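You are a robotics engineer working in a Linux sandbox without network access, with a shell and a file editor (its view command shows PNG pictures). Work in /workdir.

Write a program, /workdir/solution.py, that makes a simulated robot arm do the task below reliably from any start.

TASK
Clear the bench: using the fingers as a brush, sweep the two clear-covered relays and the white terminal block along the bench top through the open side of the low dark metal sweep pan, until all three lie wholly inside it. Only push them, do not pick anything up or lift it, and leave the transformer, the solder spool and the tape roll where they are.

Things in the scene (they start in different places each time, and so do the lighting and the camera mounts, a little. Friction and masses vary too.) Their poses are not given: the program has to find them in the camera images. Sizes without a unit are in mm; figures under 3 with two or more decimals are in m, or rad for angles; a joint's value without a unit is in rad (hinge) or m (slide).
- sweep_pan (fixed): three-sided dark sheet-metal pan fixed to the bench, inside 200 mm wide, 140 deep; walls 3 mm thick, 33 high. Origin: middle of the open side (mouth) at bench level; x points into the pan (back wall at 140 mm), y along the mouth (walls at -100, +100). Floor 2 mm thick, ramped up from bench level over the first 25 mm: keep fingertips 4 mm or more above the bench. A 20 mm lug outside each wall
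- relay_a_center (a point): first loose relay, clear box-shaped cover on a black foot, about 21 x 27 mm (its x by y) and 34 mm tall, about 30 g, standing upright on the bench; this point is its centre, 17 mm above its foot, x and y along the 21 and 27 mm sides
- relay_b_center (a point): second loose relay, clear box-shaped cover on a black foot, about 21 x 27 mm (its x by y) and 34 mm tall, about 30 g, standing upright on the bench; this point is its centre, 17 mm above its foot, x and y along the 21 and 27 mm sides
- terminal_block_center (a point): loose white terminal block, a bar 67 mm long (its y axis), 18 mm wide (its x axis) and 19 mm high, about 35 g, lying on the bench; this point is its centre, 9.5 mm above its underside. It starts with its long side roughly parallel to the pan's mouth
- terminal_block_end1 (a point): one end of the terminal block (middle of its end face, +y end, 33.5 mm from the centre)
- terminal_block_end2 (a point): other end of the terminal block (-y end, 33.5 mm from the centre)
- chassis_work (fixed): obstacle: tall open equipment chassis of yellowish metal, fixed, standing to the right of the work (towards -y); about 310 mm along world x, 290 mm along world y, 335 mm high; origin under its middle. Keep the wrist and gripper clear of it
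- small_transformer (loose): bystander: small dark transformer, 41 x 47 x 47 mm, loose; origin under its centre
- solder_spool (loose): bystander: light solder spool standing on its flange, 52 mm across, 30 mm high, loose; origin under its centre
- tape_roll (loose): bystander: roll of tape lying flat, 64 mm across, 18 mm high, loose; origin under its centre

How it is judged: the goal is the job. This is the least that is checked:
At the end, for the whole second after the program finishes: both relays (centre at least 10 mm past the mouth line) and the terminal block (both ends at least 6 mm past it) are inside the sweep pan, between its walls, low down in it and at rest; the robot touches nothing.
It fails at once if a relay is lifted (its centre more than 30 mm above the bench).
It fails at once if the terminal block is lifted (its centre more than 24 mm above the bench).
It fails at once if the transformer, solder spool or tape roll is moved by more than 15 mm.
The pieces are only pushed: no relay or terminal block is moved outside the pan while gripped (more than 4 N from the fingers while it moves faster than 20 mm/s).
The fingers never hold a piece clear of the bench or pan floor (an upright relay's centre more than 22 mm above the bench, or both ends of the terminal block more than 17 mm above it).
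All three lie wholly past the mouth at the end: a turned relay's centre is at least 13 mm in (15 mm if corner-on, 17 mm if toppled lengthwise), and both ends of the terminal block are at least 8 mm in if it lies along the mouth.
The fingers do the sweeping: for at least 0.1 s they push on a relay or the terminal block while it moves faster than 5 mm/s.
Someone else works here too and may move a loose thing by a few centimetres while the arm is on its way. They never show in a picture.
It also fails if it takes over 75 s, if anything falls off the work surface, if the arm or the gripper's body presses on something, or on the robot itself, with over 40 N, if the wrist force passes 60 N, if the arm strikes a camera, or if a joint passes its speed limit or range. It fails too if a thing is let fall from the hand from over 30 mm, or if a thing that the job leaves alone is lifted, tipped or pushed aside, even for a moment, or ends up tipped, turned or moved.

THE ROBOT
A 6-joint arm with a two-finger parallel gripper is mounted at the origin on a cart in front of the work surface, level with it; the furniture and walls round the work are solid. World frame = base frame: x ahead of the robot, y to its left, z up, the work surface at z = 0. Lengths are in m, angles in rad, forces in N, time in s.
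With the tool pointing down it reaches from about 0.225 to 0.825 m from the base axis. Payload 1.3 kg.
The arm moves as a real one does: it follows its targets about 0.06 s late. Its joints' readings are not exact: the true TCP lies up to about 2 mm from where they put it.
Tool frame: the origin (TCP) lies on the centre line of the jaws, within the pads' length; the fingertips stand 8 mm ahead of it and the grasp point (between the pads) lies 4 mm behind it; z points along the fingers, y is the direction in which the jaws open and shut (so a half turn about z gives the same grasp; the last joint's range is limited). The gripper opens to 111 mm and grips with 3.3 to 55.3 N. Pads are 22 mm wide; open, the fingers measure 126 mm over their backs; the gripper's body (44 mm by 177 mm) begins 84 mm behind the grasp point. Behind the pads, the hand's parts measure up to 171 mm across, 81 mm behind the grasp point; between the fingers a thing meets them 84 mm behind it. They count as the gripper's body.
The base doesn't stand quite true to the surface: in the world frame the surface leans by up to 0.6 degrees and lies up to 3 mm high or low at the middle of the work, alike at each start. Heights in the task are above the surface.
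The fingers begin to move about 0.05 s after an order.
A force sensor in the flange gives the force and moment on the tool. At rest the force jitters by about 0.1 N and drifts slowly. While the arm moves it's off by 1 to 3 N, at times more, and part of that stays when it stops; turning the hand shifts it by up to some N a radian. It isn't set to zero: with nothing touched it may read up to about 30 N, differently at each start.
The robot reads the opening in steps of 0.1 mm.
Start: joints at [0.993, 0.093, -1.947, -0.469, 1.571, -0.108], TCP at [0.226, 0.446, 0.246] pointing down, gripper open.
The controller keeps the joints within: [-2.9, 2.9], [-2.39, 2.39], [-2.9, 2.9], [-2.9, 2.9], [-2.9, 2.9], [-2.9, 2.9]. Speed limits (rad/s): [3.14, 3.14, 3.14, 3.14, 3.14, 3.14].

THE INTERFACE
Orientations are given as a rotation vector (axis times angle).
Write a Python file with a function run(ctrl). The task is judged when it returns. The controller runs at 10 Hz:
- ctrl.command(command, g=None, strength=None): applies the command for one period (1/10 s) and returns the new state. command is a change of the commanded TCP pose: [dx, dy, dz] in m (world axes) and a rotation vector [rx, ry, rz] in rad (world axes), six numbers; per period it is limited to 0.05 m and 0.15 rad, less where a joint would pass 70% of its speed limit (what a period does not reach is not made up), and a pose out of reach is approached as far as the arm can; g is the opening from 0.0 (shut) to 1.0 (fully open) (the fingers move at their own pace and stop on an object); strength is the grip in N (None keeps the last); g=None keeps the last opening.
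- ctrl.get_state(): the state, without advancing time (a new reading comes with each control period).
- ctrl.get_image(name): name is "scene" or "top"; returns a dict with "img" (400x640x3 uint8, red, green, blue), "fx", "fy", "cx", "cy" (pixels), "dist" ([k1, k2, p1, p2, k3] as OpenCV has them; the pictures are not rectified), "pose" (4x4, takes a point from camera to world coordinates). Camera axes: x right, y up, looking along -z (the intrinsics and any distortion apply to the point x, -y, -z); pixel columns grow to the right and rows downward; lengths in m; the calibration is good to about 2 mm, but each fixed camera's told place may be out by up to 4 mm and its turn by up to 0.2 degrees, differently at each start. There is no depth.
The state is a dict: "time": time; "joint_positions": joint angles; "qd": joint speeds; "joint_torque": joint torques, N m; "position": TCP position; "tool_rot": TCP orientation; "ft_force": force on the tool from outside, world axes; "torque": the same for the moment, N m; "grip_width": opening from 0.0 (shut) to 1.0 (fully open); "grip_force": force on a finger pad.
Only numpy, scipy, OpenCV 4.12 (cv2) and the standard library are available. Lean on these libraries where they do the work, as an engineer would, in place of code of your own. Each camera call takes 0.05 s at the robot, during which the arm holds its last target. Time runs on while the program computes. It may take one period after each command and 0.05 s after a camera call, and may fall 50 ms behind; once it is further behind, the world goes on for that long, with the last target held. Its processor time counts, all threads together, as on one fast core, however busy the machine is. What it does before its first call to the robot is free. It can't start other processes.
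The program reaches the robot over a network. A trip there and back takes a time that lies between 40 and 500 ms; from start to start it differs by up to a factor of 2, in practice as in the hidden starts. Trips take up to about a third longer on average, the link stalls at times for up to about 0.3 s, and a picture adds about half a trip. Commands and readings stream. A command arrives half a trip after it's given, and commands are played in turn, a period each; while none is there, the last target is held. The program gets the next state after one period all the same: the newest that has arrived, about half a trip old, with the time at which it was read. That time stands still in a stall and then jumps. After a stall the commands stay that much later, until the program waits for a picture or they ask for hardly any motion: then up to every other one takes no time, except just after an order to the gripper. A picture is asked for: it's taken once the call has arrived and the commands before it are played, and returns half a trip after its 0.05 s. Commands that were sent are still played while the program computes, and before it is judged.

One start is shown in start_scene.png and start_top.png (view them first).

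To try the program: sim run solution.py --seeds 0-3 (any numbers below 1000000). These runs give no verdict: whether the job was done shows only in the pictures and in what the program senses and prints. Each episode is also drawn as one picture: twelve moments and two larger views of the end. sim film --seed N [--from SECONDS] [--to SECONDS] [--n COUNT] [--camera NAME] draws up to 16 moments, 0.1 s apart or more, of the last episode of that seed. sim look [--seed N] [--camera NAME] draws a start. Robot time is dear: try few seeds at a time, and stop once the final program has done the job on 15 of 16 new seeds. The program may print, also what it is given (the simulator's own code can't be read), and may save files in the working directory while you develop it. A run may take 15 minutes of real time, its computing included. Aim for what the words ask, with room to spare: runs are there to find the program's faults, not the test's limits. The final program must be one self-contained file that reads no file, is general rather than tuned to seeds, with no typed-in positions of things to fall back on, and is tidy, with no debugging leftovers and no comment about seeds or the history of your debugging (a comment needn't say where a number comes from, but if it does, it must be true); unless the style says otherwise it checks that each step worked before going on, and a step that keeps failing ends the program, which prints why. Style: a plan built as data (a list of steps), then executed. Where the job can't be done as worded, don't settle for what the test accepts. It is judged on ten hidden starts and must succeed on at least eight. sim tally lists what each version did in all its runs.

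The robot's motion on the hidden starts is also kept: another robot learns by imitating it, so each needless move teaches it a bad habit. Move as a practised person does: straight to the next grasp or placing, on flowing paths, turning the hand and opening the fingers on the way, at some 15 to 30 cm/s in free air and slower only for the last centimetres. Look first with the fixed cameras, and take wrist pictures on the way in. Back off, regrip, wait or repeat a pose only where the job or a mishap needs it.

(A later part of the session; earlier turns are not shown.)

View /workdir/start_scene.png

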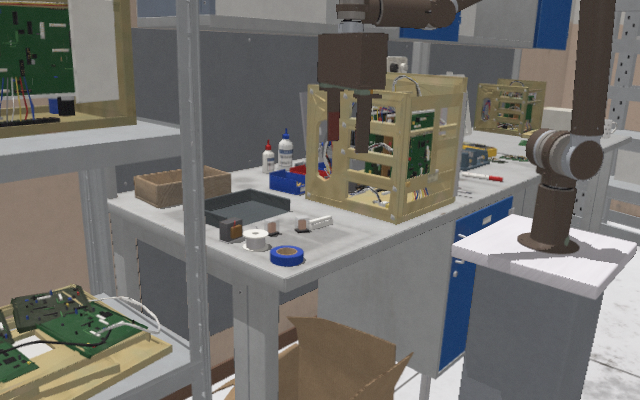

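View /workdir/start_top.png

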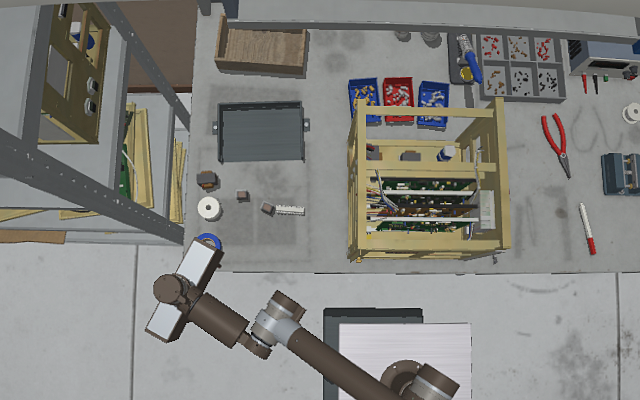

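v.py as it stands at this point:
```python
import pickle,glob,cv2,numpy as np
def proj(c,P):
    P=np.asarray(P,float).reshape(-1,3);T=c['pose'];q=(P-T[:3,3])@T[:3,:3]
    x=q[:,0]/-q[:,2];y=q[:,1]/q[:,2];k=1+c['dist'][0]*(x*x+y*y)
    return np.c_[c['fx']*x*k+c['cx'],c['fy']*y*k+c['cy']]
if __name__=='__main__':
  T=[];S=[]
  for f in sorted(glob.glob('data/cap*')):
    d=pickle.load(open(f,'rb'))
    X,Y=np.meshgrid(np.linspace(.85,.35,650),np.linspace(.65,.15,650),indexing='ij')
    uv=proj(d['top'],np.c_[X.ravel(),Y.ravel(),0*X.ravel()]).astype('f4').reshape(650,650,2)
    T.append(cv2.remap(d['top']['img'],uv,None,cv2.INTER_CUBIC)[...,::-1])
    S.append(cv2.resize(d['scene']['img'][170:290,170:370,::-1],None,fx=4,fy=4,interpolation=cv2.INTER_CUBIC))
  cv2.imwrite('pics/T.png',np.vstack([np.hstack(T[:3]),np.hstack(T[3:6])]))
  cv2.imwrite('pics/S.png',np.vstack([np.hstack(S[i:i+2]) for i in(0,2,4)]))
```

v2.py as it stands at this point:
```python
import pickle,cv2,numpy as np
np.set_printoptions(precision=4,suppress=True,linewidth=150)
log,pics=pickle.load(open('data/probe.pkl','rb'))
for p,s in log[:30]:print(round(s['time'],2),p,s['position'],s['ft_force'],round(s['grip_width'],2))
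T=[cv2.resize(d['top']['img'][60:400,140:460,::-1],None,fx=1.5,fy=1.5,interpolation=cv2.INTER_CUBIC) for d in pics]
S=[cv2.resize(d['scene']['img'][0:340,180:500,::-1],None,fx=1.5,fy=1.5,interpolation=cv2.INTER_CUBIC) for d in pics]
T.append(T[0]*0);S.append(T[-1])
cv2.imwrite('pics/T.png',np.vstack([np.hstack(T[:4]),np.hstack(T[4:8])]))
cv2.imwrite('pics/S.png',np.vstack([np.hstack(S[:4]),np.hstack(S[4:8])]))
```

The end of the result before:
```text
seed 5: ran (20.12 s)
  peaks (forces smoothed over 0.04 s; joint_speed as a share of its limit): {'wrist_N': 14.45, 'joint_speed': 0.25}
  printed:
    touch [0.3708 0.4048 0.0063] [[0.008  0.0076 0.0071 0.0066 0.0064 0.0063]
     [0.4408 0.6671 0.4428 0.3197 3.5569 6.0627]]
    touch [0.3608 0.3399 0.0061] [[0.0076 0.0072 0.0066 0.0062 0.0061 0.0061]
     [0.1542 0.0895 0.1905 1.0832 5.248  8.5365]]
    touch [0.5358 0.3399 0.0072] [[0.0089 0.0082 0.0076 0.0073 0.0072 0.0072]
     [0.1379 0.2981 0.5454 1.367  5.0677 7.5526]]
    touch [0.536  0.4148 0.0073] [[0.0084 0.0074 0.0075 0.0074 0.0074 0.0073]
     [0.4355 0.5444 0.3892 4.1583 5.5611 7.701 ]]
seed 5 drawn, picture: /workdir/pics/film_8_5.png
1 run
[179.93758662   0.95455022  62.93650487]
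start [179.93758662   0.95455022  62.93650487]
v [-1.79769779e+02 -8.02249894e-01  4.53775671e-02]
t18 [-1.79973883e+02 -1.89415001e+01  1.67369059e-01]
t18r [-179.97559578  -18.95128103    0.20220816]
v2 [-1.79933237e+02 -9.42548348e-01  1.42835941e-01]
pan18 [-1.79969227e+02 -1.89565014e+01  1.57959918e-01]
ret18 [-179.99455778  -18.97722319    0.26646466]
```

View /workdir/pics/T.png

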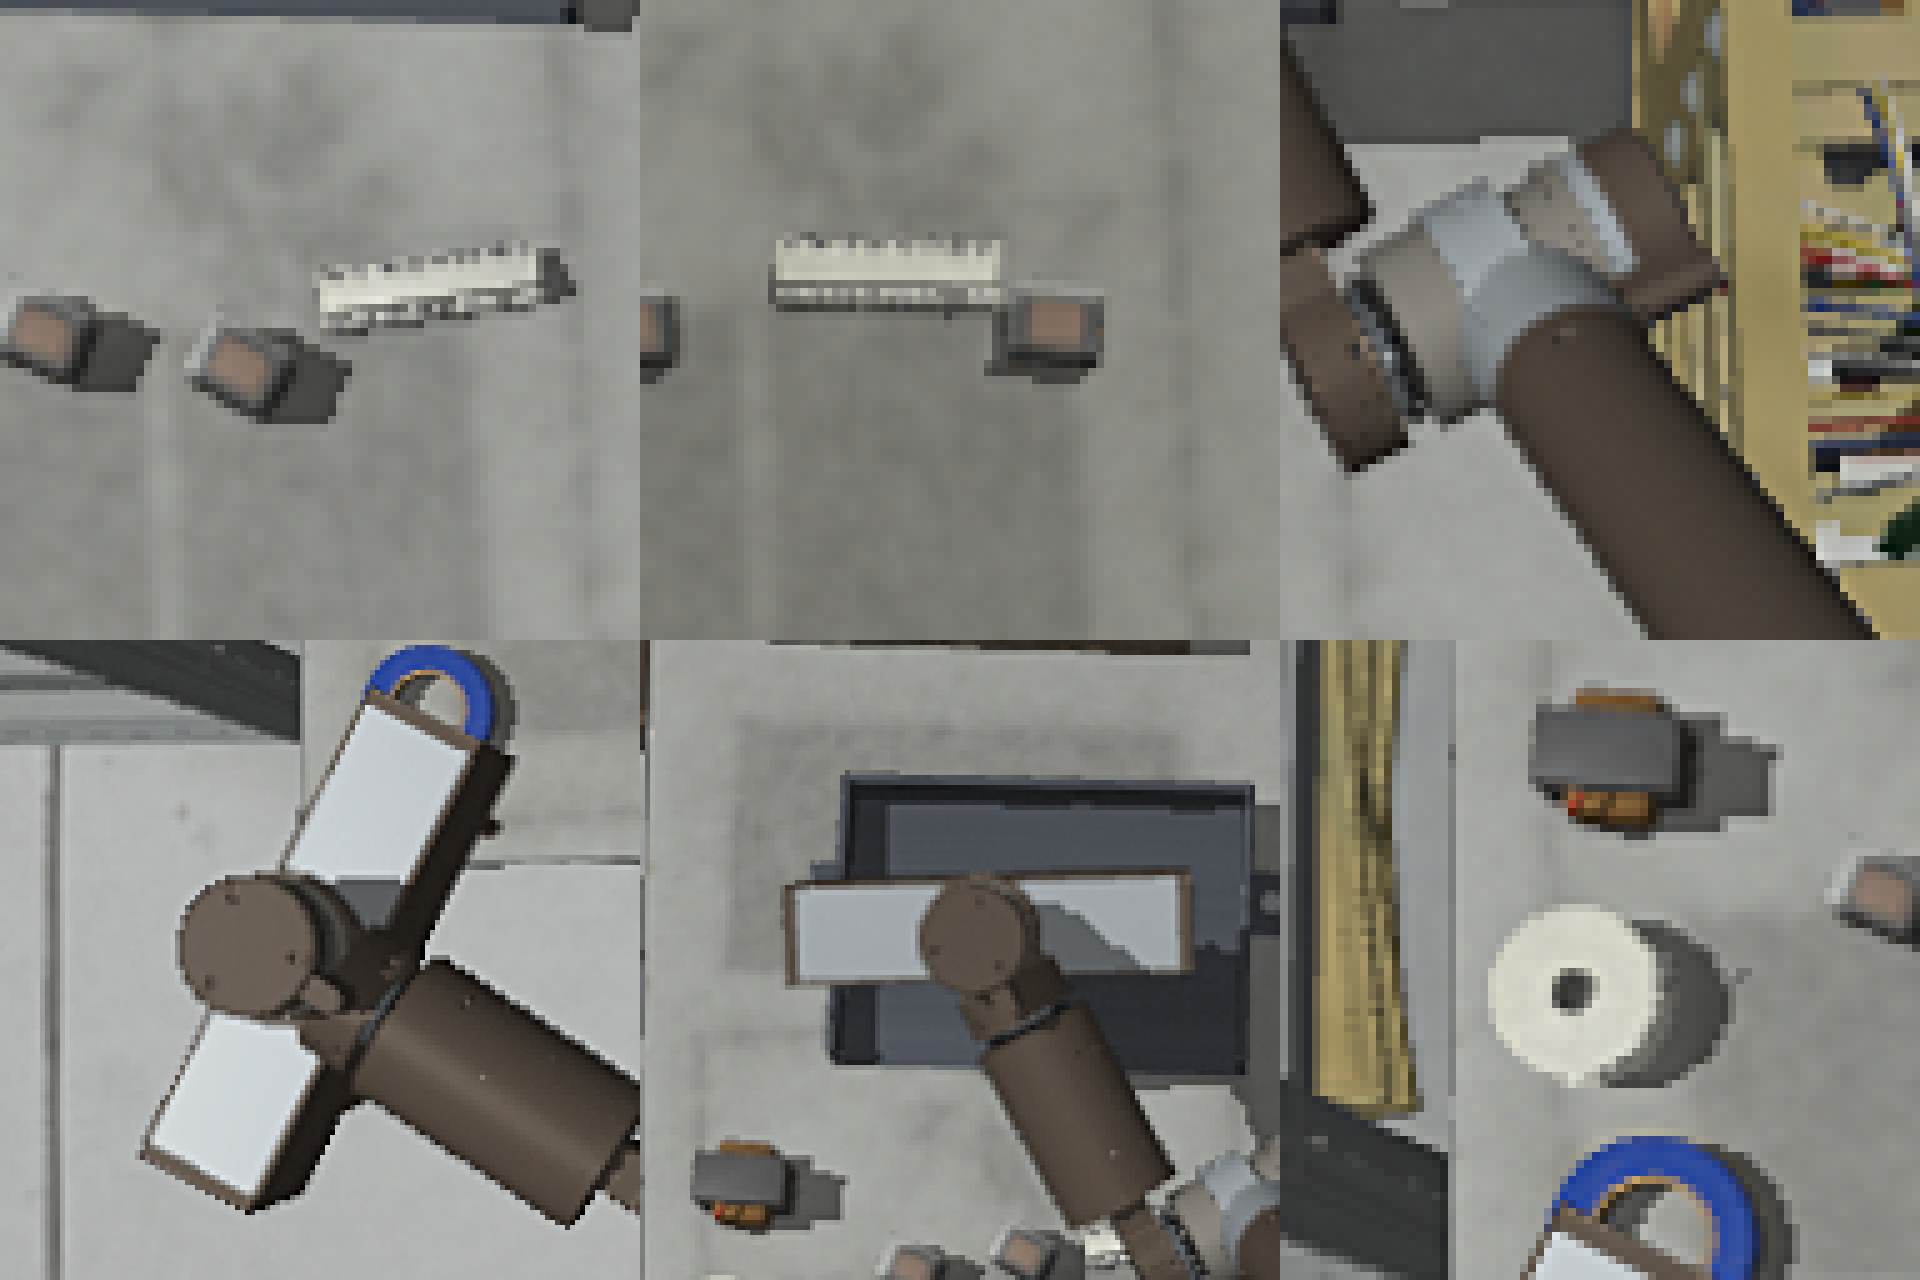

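```bash
cd /workdir; cat > plate.py <<'E'
import pickle,cv2,numpy as np,glob
from scipy.spatial.transform import Rotation as R
from scipy.ndimage import map_coordinates
from scipy.optimize import minimize
from v import proj
np.set_printoptions(precision=2,suppress=True)
log,pics=pickle.load(open('data/probe.pkl','rb'))
c=[pickle.load(open(f,'rb')) for f in sorted(glob.glob('data/cap*'))]
def sc(d,sh,hx,hy,h):
    g=np.log(d['top']['img'][...,2].astype(float)+10)
    def ring(e):
        a=[[sx*(hx+e),sy*y,-h] for sx in(1,-1) for sy in(1,-1) for y in np.linspace(.045,.075,8)]
        a+=[[x,sy*(hy+e),-h] for sy in(1,-1) for x in np.linspace(-.015,.015,16)]
        P=R.from_rotvec(d['s']['tool_rot']).apply(a)+d['s']['position']+[*sh,0]
        return map_coordinates(g,proj(d['top'],P)[:,::-1].T,order=1).mean()
    return ring(-.0012)-ring(.0012)
def fit(d,*a):
    G=[(x,y) for x in np.arange(-.008,.009,.002) for y in np.arange(-.008,.009,.002)]
    b=max(G,key=lambda s:sc(d,s,*a))
    r=minimize(lambda s:-sc(d,s/1e3,*a),np.array(b)*1e3+.01,method='Nelder-Mead',options=dict(initial_simplex=np.array(b)*1e3+np.array([[0,0],[1,0],[0,1]])))
    return np.r_[r.x,-r.fun]
for h in(.16,.17,.18):
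  r=minimize(lambda p:-sum(sc(d,p[:2]/1e3,p[2]/1e3,p[3]/1e3,h) for d in pics),[*fit(pics[1],.02,.083,h)[:2],20,83],method='Powell');print(h,r.x,r.fun)
r=minimize(lambda p:-sum(sc(d,p[:2]/1e3,*p[2:]/1e3) for d in pics),[*fit(pics[1],.02,.083,.17)[:2],20,83,170],method='Powell');print(r.x,r.fun)
for d in pics+c:print(fit(d,*r.x[2:]/1e3))
E
python3 plate.py
```

```text
0.16 [ 5.87  3.07 20.73 84.87] -2.7252225790220903
0.17 [ 4.34  1.95 20.61 83.84] -3.903549971431973
0.18 [ 5.13  0.64 19.98 83.14] -3.5747272489828212
[  4.38   1.52  20.53  83.63 173.13] -4.094948226856362
[3.56 2.1  0.81]
[4.26 1.5  0.71]
[4.18 2.29 0.68]
[4.47 1.98 0.63]
[4.18 1.04 0.59]
[6.38 1.07 0.6 ]
[5.37 0.22 0.6 ]
[-1.11  4.8   0.75]
[3.57 2.08 0.81]
[ 0.96 -0.98  0.84]
[4.24 1.98 0.86]
[-1.47  1.79  0.71]
[0.96 0.93 0.75]
```

```bash
cd /workdir; cat > solution.py <<'E'
"""Sweep two relays and a terminal block into the pan, one straight stroke each.

The top camera finds everything.  The strokes are planned as a list of steps, which
run() then executes.  Before each stroke the hand hovers behind its piece and a new
picture checks both the last stroke and the next; if the bench is not as expected,
the rest of the plan is built anew.  The fingers stand a little apart, so that they
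push at two points and the piece cannot veer off.  Lengths in m, angles in rad.
"""
from dataclasses import dataclass, replace
from itertools import combinations, permutations, product

import cv2
import numpy as np
from scipy.interpolate import BPoly
from scipy.ndimage import map_coordinates
from scipy.spatial.distance import cdist
from scipy.spatial.transform import Rotation, Slerp

cv2.setNumThreads(1)

# Robot
PERIOD = 0.1
HOME_POSITION, HOME_HEADING = (0.226, 0.446, 0.246), 1.101
SHOULDER_HEIGHT, UPPER_ARM, FOREARM = 0.206, 0.4106, 0.3373
WRIST_OFFSET, WRIST_LINK, HAND_LENGTH = 0.0537, 0.1582, 0.2158
FULL_GAP, TIP_AHEAD, FINGER_WIDTH, FINGER_THICKNESS = 0.111, 0.008, 0.022, 0.0075
PLATE_HALF, PLATE_BEHIND = (0.0205, 0.0836), 0.173    # pale plate on top of the hand
BODY_CORNERS = np.array(list(product((-0.022, 0.022), (-0.0885, 0.0885), (-0.088, -PLATE_BEHIND))))

# Things
PAN_HALF_WIDTH, PAN_DEPTH, PAN_WALL, PAN_HEIGHT = 0.100, 0.140, 0.003, 0.033
CHASSIS_HEIGHT = 0.335
BLOCK_HALF_LENGTH = 0.0335
REAR_FACE = {"relay": 0.011, "block": 0.009}          # from the piece's centre
BYSTANDER_RADIUS = {"transformer": 0.032, "spool": 0.026, "tape": 0.032}

# Strokes; heights are those of the lowest fingertip corner above the bench
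SWEEP_HEIGHT, HOVER_HEIGHT, VIEW_HEIGHT = 0.0065, 0.043, 0.07
HOVER_BEHIND, LAND_BEHIND, VIEW_BEHIND = 0.085, 0.048, 0.12
GOAL_DEPTH, INSIDE_DEPTH = 0.055, 0.025
BACK_TILT = np.radians(3)                             # tips lead, so pieces are pushed low down
LEANS = np.radians(np.arange(0, 27, 1.5))             # sideways, away from the chassis
HEADINGS = np.radians(np.arange(-42, 43, 3))          # from the pan's axis
CHASSIS_MARGIN = 0.018
FREE_SPEED, SWEEP_SPEED, ACCELERATION, TURN_SPEED = 0.28, 0.10, 0.6, 1.2
JAM_FORCE = 12.0
MAX_REPLANS, TIME_LIMIT = 6, 62.0

# Map of the searched part of the bench: rows run along x, columns along y
MAP_ORIGIN, MAP_SHAPE, CELL = np.array([0.27, 0.09]), (260, 240), 0.002
UP = np.array([0.0, 0.0, 1.0])


class Failure(Exception):
    """The job cannot go on."""


def bench_height(xy):
    """Height of the bench in the base frame, measured by touching it with the fingertips."""
    return -0.0008 + 0.006 * (np.asarray(xy)[..., 0] - 0.536)


def direction(angle):
    return np.stack([np.cos(angle), np.sin(angle)], axis=-1)


def turned(xy, angle):
    return np.asarray(xy) @ np.array([direction(angle), direction(angle + np.pi / 2)])


def axis_difference(a, b):
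    """Angle between two lines, which have no front or back."""
    return abs((a - b + np.pi / 2) % np.pi - np.pi / 2)


def discs(centres, radius):
    """A footprint: rows of x, y and radius."""
    centres = np.reshape(centres, (-1, 2))
    return np.c_[centres, np.full(len(centres), radius)]


def clearance(a, b):
    return (cdist(a[:, :2], b[:, :2]) - a[:, 2:] - b[:, 2]).min()


@dataclass(frozen=True, eq=False)
class Piece:
    kind: str
    xy: np.ndarray
    yaw: float = 0.0                                  # of the normal to the block's long side

    def along(self, offsets):
        return self.xy + np.outer(offsets, direction(self.yaw + np.pi / 2))

    def footprint(self):
        if self.kind == "relay":
            return discs(self.xy, 0.017)
        return discs(self.along(np.linspace(-0.025, 0.025, 5)), 0.012)

    def matches(self, other):
        return (self.kind == other.kind and np.linalg.norm(self.xy - other.xy) < 0.004
                and axis_difference(self.yaw, other.yaw) < 0.15)


@dataclass(frozen=True, eq=False)
class Pan:
    xy: np.ndarray
    yaw: float

    def local(self, xy):
        return turned(xy - self.xy, -self.yaw)

    def walls(self):
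        sides = product(np.linspace(0, PAN_DEPTH, 21), (-1.015 * PAN_HALF_WIDTH, 1.015 * PAN_HALF_WIDTH))
        return discs(self.xy + turned(list(sides), self.yaw), PAN_WALL)

    def holds(self, piece):
        reach = BLOCK_HALF_LENGTH if piece.kind == "block" else 0.0
        x, y = self.local(piece.along([-reach, reach])).T
        return bool(np.all((x > INSIDE_DEPTH) & (x < PAN_DEPTH) & (abs(y) < PAN_HALF_WIDTH + PAN_WALL)))


# ---------------------------------------------------------------- arm geometry

def arm_points(tcp, tool_z):
    """Elbow, end of the forearm, both ends of the wrist link, and the elbow's axis."""
    wrist = tcp - HAND_LENGTH * tool_z
    swing = (np.arctan2(wrist[..., 1], wrist[..., 0])
             - np.arcsin(WRIST_OFFSET / np.linalg.norm(wrist[..., :2], axis=-1)))
    axis = np.stack([-np.sin(swing), np.cos(swing), 0 * swing], axis=-1)
    link = np.cross(tool_z, axis)
    link_start = wrist - WRIST_LINK * link / np.linalg.norm(link, axis=-1, keepdims=True)
    forearm_end = link_start - WRIST_OFFSET * axis
    chord = forearm_end - SHOULDER_HEIGHT * UP
    span = np.linalg.norm(chord, axis=-1, keepdims=True)
    along = (span ** 2 + UPPER_ARM ** 2 - FOREARM ** 2) / (2 * span)
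    across = np.sqrt(np.maximum(UPPER_ARM ** 2 - along ** 2, 0))
    elbow = SHOULDER_HEIGHT * UP + (along * chord + across * np.cross(chord, axis)) / span
    return elbow, forearm_end, link_start, wrist, axis


def chassis_clearance(corner, tcp, tool_z):
    """Distance from the forearm and the wrist's motor housing to the chassis."""
    elbow, forearm_end, _, _, axis = arm_points(tcp, tool_z)
    balls = [(forearm_end - 0.025 * axis, 0.034)]
    balls += [(forearm_end + share * (elbow - forearm_end), 0.023) for share in (0.15, 0.3, 0.45, 0.6)]
    near_top_corner = np.r_[corner, CHASSIS_HEIGHT]
    return np.min([np.linalg.norm(np.maximum((centre - near_top_corner) * (-1, 1, 1), 0), axis=-1) - radius
                   for centre, radius in balls], axis=0)


def hand_rotation(heading, lean):
    """Fingers down and facing the heading; a lean carries the wrist to the left."""
    angles = np.stack(np.broadcast_arrays(heading, -BACK_TILT, np.pi - lean), axis=-1)
    return Rotation.from_euler("ZYX", angles)


# ---------------------------------------------------------------- perception

class View:
    """One picture from the top camera, with the camera's place corrected by `shift`."""

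    def __init__(self, ctrl, shift=(0.0, 0.0)):
        picture = ctrl.get_image("top")
        state = ctrl.get_state()
        self.image = np.log(picture["img"].astype(np.float32) + 8)
        self.intrinsics = np.array([[picture["fx"], 0, picture["cx"]], [0, picture["fy"], picture["cy"]], [0, 0, 1]])
        self.distortion = np.asarray(picture["dist"], float)
        pose = np.asarray(picture["pose"])
        self.to_camera = (pose[:3, :3] * (1, -1, -1)).T
        self.eye = pose[:3, 3] + np.r_[shift, 0]
        self.tcp = np.asarray(state["position"])
        self.tool = Rotation.from_rotvec(state["tool_rot"])

    def map(self, height):
        """Log colours of the level plane at this height, on the map's grid."""
        grid_to_ray = self.to_camera @ np.c_[(0, CELL, 0), (CELL, 0, 0), np.r_[MAP_ORIGIN, height] - self.eye]
        lookup = cv2.initUndistortRectifyMap(self.intrinsics, self.distortion, np.linalg.inv(grid_to_ray),
                                             np.eye(3), MAP_SHAPE[::-1], cv2.CV_32FC1)
        return cv2.remap(self.image, *lookup, cv2.INTER_LINEAR, borderMode=cv2.BORDER_REPLICATE)

    def arm_mask(self, height):
        """The cells of map(height) that the arm hides."""
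        def magnification(points):
            return (self.eye[2] - height) / (self.eye[2] - points[..., 2:])

        def pixels(points):
            xy = self.eye[:2] + (points - self.eye)[..., :2] * magnification(points)
            return np.rint(to_cell(xy)[..., ::-1]).astype(np.int32)

        tool_z = self.tool.apply(UP)
        elbow, forearm_end, link_start, wrist, axis = arm_points(self.tcp, tool_z)
        mask = np.zeros(MAP_SHAPE, np.uint8)
        cv2.fillConvexPoly(mask, cv2.convexHull(pixels(self.tcp + self.tool.apply(BODY_CORNERS * (1.15, 1.03, 1)))), 1)
        for a, b, radius in [(self.tcp, wrist - 0.03 * tool_z, 0.026), (wrist, link_start, 0.028),
                             (link_start, forearm_end - 0.03 * axis, 0.036), (forearm_end, elbow, 0.027),
                             (elbow, elbow + 0.1 * axis, 0.06)]:
            cv2.line(mask, pixels(a).tolist(), pixels(b).tolist(), 1, int(2 * radius * magnification(b)[0] / CELL))
        return mask > 0

    def hand_offset(self):
        """The shift of the camera that puts the hand's pale plate where the joints say it is."""
        def outline_brightness(grow, shifts):
            hx, hy = np.add(PLATE_HALF, grow)
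            sides = [(x, s * y) for x in (-hx, hx) for s in (-1, 1) for y in np.linspace(0.045, 0.075, 8)]
            ends = list(product(np.linspace(-0.015, 0.015, 16), (-hy, hy)))
            points = self.tcp + self.tool.apply(np.c_[sides + ends, np.full(64, -PLATE_BEHIND)])
            rays = (points - self.eye - np.c_[shifts, np.zeros(len(shifts))][:, None]) @ self.to_camera.T
            uv = cv2.projectPoints(rays.reshape(-1, 3), np.zeros(3), np.zeros(3), self.intrinsics, self.distortion)[0]
            return map_coordinates(self.image[..., 2], uv[:, 0, ::-1].T, order=1).reshape(len(shifts), -1).mean(1)

        shift, contrast = grid_search(lambda s: outline_brightness(-0.0012, s) - outline_brightness(0.0012, s),
                                      (0, 0), (0.010, 0.010), counts=(11, 5, 5))
        return shift if contrast > 0.3 else np.zeros(2)


def to_cell(xy):
    return (xy - MAP_ORIGIN) / CELL


def to_world(cell):
    return MAP_ORIGIN + CELL * np.asarray(cell)


def sample(plane, xy):
    return map_coordinates(plane, np.moveaxis(to_cell(xy), -1, 0), order=1, mode="nearest")


def peak(score):
    cell = np.unravel_index(np.argmax(score), score.shape)
    return to_world(cell), score[cell]


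def grid_search(score, centre, reach, counts):
    """Maximise a vectorised score on ever finer grids; returns the argument and the score."""
    for count in counts:
        trials = np.add(centre, np.array(list(product(np.linspace(-1, 1, count), repeat=len(centre)))) * reach)
        scores = score(trials)
        centre, reach = trials[np.argmax(scores)], np.multiply(reach, 2 / (count - 1))
    return centre, scores.max()


def ring_share(mask, inner, outer):
    """For each cell, the share of the ring around it that the mask fills."""
    radius = CELL * np.hypot(*np.mgrid[-20:21, -20:21])
    ring = ((radius >= inner) & (radius <= outer)).astype(np.float32)
    return cv2.filter2D(mask.astype(np.float32), -1, ring / ring.sum(), borderType=cv2.BORDER_CONSTANT)


def bench_colour(view):
    colours = view.map(0)[~view.arm_mask(0)]
    grey = colours[np.ptp(colours, axis=1) < 0.2]
    return np.median(grey[grey[:, 1] > np.median(grey[:, 1])], axis=0)


def find_pan(view):
    """Fit the mouth's edge and the walls' top edges to the large dark patch."""
    floor, rim = (cv2.GaussianBlur(view.map(z)[..., 0], (0, 0), 0.8) for z in (0, PAN_HEIGHT))
    middle, _ = peak(-cv2.blur(floor, (int(2 * PAN_HALF_WIDTH / CELL), int(PAN_DEPTH / CELL))))
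    front, back, side = -PAN_DEPTH / 2, PAN_DEPTH / 2 + PAN_WALL, PAN_HALF_WIDTH + PAN_WALL
    across, along = np.linspace(-0.095, 0.095, 12), np.array([-0.06, -0.045, -0.03, 0.03, 0.045, 0.06])
    edges = [(floor, front + 1j * across, -1), (rim, back + 1j * across, 1),
             (rim, along + 1j * side, 1j), (rim, along - 1j * side, -1j)]

    def contrast(poses):
        def brightness(plane, points):
            z = poses[:, :1] + 1j * poses[:, 1:2] + np.exp(1j * poses[:, 2:]) * points
            return sample(plane, np.stack([z.real, z.imag], axis=-1))
        return np.mean([np.clip(brightness(plane, points + 0.003 * out) - brightness(plane, points - 0.003 * out),
                                -0.2, 0.7).mean(1) for plane, points, out in edges], axis=0)

    pose, score = grid_search(contrast, np.r_[middle, 0], (0.024, 0.024, 0.4), counts=(15, 5, 5))
    if score < 0.2:
        raise Failure("the pan is not in the picture")
    return Pan(pose[:2] + front * direction(pose[2]), pose[2])


def find_chassis(view, white):
    """The corner of the chassis nearest the arm and the work: least x, greatest y."""
    red, green, blue = np.moveaxis(view.map(0) - white, -1, 0)
    yellow = ((green - blue > 0.25) & (red - green < 0.17)).astype(np.uint8)
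    _, labels, stats, _ = cv2.connectedComponentsWithStats(cv2.morphologyEx(yellow, cv2.MORPH_OPEN, np.ones((2, 2))))
    if len(stats) < 2 or stats[1:, cv2.CC_STAT_AREA].max() < 500:
        raise Failure("the chassis is not in the picture")
    x, y = to_world(np.argwhere(labels == 1 + np.argmax(stats[1:, cv2.CC_STAT_AREA]))).T
    return np.array([np.percentile(x, 1), np.percentile(y, 99.5)])


def find_bystanders(view, white, region):
    """Centres of those bystanders that can be seen."""
    height = 0.025
    red, green, blue = np.moveaxis(view.map(height) - white, -1, 0)
    region = region & ~view.arm_mask(height)
    tape = region & (blue - red > 0.6)
    orange = region & (red - blue > 0.7) & (red - green > 0.3)
    bright = region & (green > 0.12)
    found = {}
    xy, share = peak(ring_share(tape, 0.021, 0.032))
    if share > 0.3:
        found["tape"] = xy
        orange &= np.linalg.norm(map_points() - xy, axis=-1) > 0.034
    xy, share = peak(ring_share(bright, 0.008, 0.026) - ring_share(bright, 0.029, 0.034))
    if share > 0.6:
        found["spool"] = xy
    xy, share = peak(ring_share(orange, 0, 0.028))
    winding = map_points()[orange & (np.linalg.norm(map_points() - xy, axis=-1) < 0.034)]
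    if share > 0.04:
        found["transformer"] = np.array(cv2.minEnclosingCircle(winding.astype(np.float32))[0])
    return found


def map_points():
    return to_world(np.moveaxis(np.indices(MAP_SHAPE), 0, -1))


def find_relays(view, white, region):
    """Up to two relays, by the dull pink of the coil under the cover."""
    height = 0.024
    red, green, blue = np.moveaxis(cv2.GaussianBlur(view.map(height) - white, (0, 0), 0.8), -1, 0)
    hidden = view.arm_mask(height)
    count, labels, stats, centres = cv2.connectedComponentsWithStats((red - green > 0.085).astype(np.uint8))
    found = []
    for label in range(1, count):
        if 20 <= stats[label, cv2.CC_STAT_AREA] <= 160:
            blob = labels == label
            if region[blob].all() and not hidden[blob].any() and (green - blue)[blob].mean() < 0.25:
                found.append(((red - green)[blob].sum(), Piece("relay", to_world(centres[label, ::-1]))))
    return [piece for _, piece in sorted(found, key=lambda entry: -entry[0])[:2]]


def find_block(view, white, region):
    """The terminal block, as a bar brighter than both its sides, in the light or in a shadow."""
    height = 0.018
    grey = (view.map(height) - white).mean(-1)
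    hidden = view.arm_mask(height)
    rows, columns = np.nonzero(region)
    size = int(np.hypot(np.ptp(rows), np.ptp(columns)))
    middle = np.array([rows.min() + rows.max(), columns.min() + columns.max()]) / 2
    allowed = (region & ~hidden).astype(np.float32)

    def best_at(yaw):
        axes = np.array([direction(yaw), direction(yaw + np.pi / 2)])
        start = middle - axes.sum(0) * size / 2
        warp = np.c_[axes[1], axes[0], start][::-1]
        plane, valid = (cv2.warpAffine(layer, warp, (size, size), flags=cv2.INTER_LINEAR | cv2.WARP_INVERSE_MAP)
                        for layer in (grey, allowed))
        band = cv2.blur(plane, (3, 3))
        ridge = band - np.maximum(np.roll(band, 7, 0), np.roll(band, -7, 0))
        ridge = cv2.blur(np.clip(ridge, -0.1, 0.2) / 0.2 * valid, (1, 3))
        score = cv2.blur(ridge, (33, 1)) - 0.5 * np.maximum(cv2.blur(ridge, (49, 1)) * 49 / 16 - cv2.blur(ridge, (33, 1)) * 33 / 16, 0)
        cell = np.unravel_index(np.argmax(score), score.shape)
        return score[cell], to_world(start + cell @ axes), yaw

    score, xy, yaw = max(map(best_at, np.radians(np.arange(-90, 90, 9))), key=lambda fit: fit[0])
    if score < 0.5:
        return []
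    block = Piece("block", xy, yaw)
    return [block]
E
cat > off.py <<'E'
import pickle,glob,time,cv2,numpy as np,solution as S
np.set_printoptions(precision=3,suppress=True)
class C:
    def __init__(s,d):s.d=d
    def get_image(s,n):return s.d[n]
    def get_state(s):return s.d['s']
log,pics=pickle.load(open('data/probe.pkl','rb'))
c=[pickle.load(open(f,'rb')) for f in sorted(glob.glob('data/cap*'))]
out=[]
for k,d in enumerate(c+pics[1:]):
    t=time.time();T=[]
    if k<7:
        d0=d if k<6 else pics[0]
        v=S.View(C(d0));sh=v.hand_offset();T.append(time.time()-t);v=S.View(C(d0),sh);w=S.bench_colour(v);pan=S.find_pan(v);ch=S.find_chassis(v,w);T.append(time.time()-t)
    v=S.View(C(d),sh)
    P=S.map_points();L=pan.local(P);reg=(L[...,0]<.14)&(P[...,1]>ch[1]+.02)&(P[...,1]<.54)
    b=S.find_bystanders(v,w,reg);T.append(time.time()-t)
    for n,xy in b.items():reg&=np.linalg.norm(P-xy,axis=-1)>S.BYSTANDER_RADIUS[n]+.002
    ps=S.find_relays(v,w,reg)+S.find_block(v,w,reg);T.append(time.time()-t)
    print(sh,np.exp(w),pan,ch,b,[(p.xy,round(p.yaw,2)) for p in ps],np.array(T))
    im=np.exp(v.map(.02))-8;im[v.arm_mask(.02)]*=(1,1.3,1);im=cv2.resize(im.clip(0,255).astype('u1'),None,fx=2,fy=2)
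    for D in [pan.walls(),S.discs(ch,.004)]+[p.footprint() for p in ps]+[S.discs(xy,S.BYSTANDER_RADIUS[n]) for n,xy in b.items()]:
        for x,y,r in D:cv2.circle(im,(S.to_cell(np.array([x,y]))[::-1]*2+1).astype(int).tolist(),int(r*1000),(255,0,0))
    out.append(im[::-1,::-1,::-1])
cv2.imwrite('pics/T.png',np.vstack([np.hstack(out[i:i+4]) for i in(0,4,8)]))
E
python3 off.py
```

View /workdir/pics/T.png

```text
[ 0.001 -0.005] [149.967 150.588 144.105] Pan(xy=array([0.555, 0.355]), yaw=np.float64(0.14285714285714282)) [0.314 0.142] {'tape': array([0.334, 0.464]), 'spool': array([0.418, 0.494]), 'transformer': array([0.483, 0.478])} [(array([0.437, 0.401]), 0.0), (array([0.436, 0.273]), 0.0), (array([0.455, 0.322]), np.float64(0.0))] [0.013 0.04  0.068 0.103]
[-0.003 -0.002] [165.444 167.    162.78 ] Pan(xy=array([0.549, 0.331]), yaw=np.float64(-0.04285714285714288)) [0.312 0.14 ] {'tape': array([0.342, 0.47 ]), 'spool': array([0.42 , 0.494]), 'transformer': array([0.491, 0.481])} [(array([0.447, 0.397]), 0.0), (array([0.435, 0.337]), 0.0), (array([0.459, 0.281]), np.float64(0.16))] [0.008 0.031 0.053 0.084]
[-0.001  0.001] [152.929 155.105 155.175] Pan(xy=array([0.541, 0.33 ]), yaw=np.float64(0.07142857142857141)) [0.312 0.14 ] {'tape': array([0.334, 0.468]), 'spool': array([0.424, 0.478])} [(array([0.468, 0.323]), 0.0), (array([0.445, 0.394]), 0.0), (array([0.422, 0.272]), np.float64(0.31))] [0.006 0.03  0.052 0.083]
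[-0.004 -0.002] [156.572 159.314 156.778] Pan(xy=array([0.563, 0.335]), yaw=np.float64(0.04285714285714284)) [0.314 0.14 ] {'tape': array([0.328, 0.458]), 'spool': array([0.416, 0.474])} [(array([0.509, 0.471]), 0.0), (array([0.479, 0.385]), 0.0), (array([0.48 , 0.285]), np.float64(-0.31))] [0.009 0.032 0.054 0.085]
[ 0.002 -0.002] [178.548 182.003 178.929] Pan(xy=array([0.569, 0.337]), yaw=np.float64(-0.05714285714285716)) [0.311 0.14 ] {'tape': array([0.332, 0.47 ]), 'spool': array([0.422, 0.486]), 'transformer': array([0.475, 0.472])} [(array([0.443, 0.4  ]), 0.0), (array([0.456, 0.271]), 0.0), (array([0.478, 0.336]), np.float64(-0.16))] [0.005 0.027 0.047 0.079]
[-0.001 -0.001] [174.468 174.231 169.558] Pan(xy=array([0.565, 0.348]), yaw=np.float64(-0.014285714285714285)) [0.307 0.14 ] {'tape': array([0.34 , 0.462]), 'spool': array([0.414, 0.49 ]), 'transformer': array([0.471, 0.484])} [(array([0.416, 0.271]), 0.0), (array([0.416, 0.345]), 0.0), (array([0.446, 0.403]), np.float64(0.31))] [0.005 0.027 0.048 0.078]
[-0.003 -0.002] [165.444 167.    162.78 ] Pan(xy=array([0.549, 0.331]), yaw=np.float64(-0.04285714285714288)) [0.312 0.14 ] {'tape': array([0.342, 0.468]), 'transformer': array([0.491, 0.481])} [(array([0.46 , 0.279]), np.float64(0.16))] [0.005 0.027 0.047 0.077]
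[-0.003 -0.002] [165.444 167.    162.78 ] Pan(xy=array([0.549, 0.331]), yaw=np.float64(-0.04285714285714288)) [0.312 0.14 ] {'spool': array([0.42 , 0.492]), 'transformer': array([0.491, 0.481])} [(array([0.447, 0.397]), 0.0), (array([0.453, 0.343]), 0.0), (array([0.46 , 0.279]), np.float64(0.16))] [0.023 0.052]
[-0.003 -0.002] [165.444 167.    162.78 ] Pan(xy=array([0.549, 0.331]), yaw=np.float64(-0.04285714285714288)) [0.312 0.14 ] {'tape': array([0.342, 0.47 ]), 'spool': array([0.42 , 0.494]), 'transformer': array([0.491, 0.481])} [(array([0.447, 0.397]), 0.0), (array([0.453, 0.343]), 0.0), (array([0.46 , 0.279]), np.float64(0.16))] [0.02  0.051]
[-0.003 -0.002] [165.444 167.    162.78 ] Pan(xy=array([0.549, 0.331]), yaw=np.float64(-0.04285714285714288)) [0.312 0.14 ] {'tape': array([0.342, 0.47 ]), 'spool': array([0.42 , 0.494]), 'transformer': array([0.491, 0.48 ])} [(array([0.447, 0.397]), 0.0), (array([0.453, 0.343]), 0.0), (array([0.384, 0.452]), np.float64(0.16))] [0.021 0.05 ]
[-0.003 -0.002] [165.444 167.    162.78 ] Pan(xy=array([0.549, 0.331]), yaw=np.float64(-0.04285714285714288)) [0.312 0.14 ] {'tape': array([0.342, 0.468]), 'spool': array([0.42 , 0.494]), 'transformer': array([0.491, 0.481])} [(array([0.447, 0.397]), 0.0), (array([0.453, 0.343]), 0.0), (array([0.384, 0.452]), np.float64(0.16))] [0.023 0.052]
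[-0.003 -0.002] [165.444 167.    162.78 ] Pan(xy=array([0.549, 0.331]), yaw=np.float64(-0.04285714285714288)) [0.312 0.14 ] {'tape': array([0.342, 0.47 ]), 'spool': array([0.42 , 0.494]), 'transformer': array([0.491, 0.481])} [(array([0.447, 0.397]), 0.0), (array([0.463, 0.28 ]), np.float64(0.0))] [0.021 0.05 ]
```

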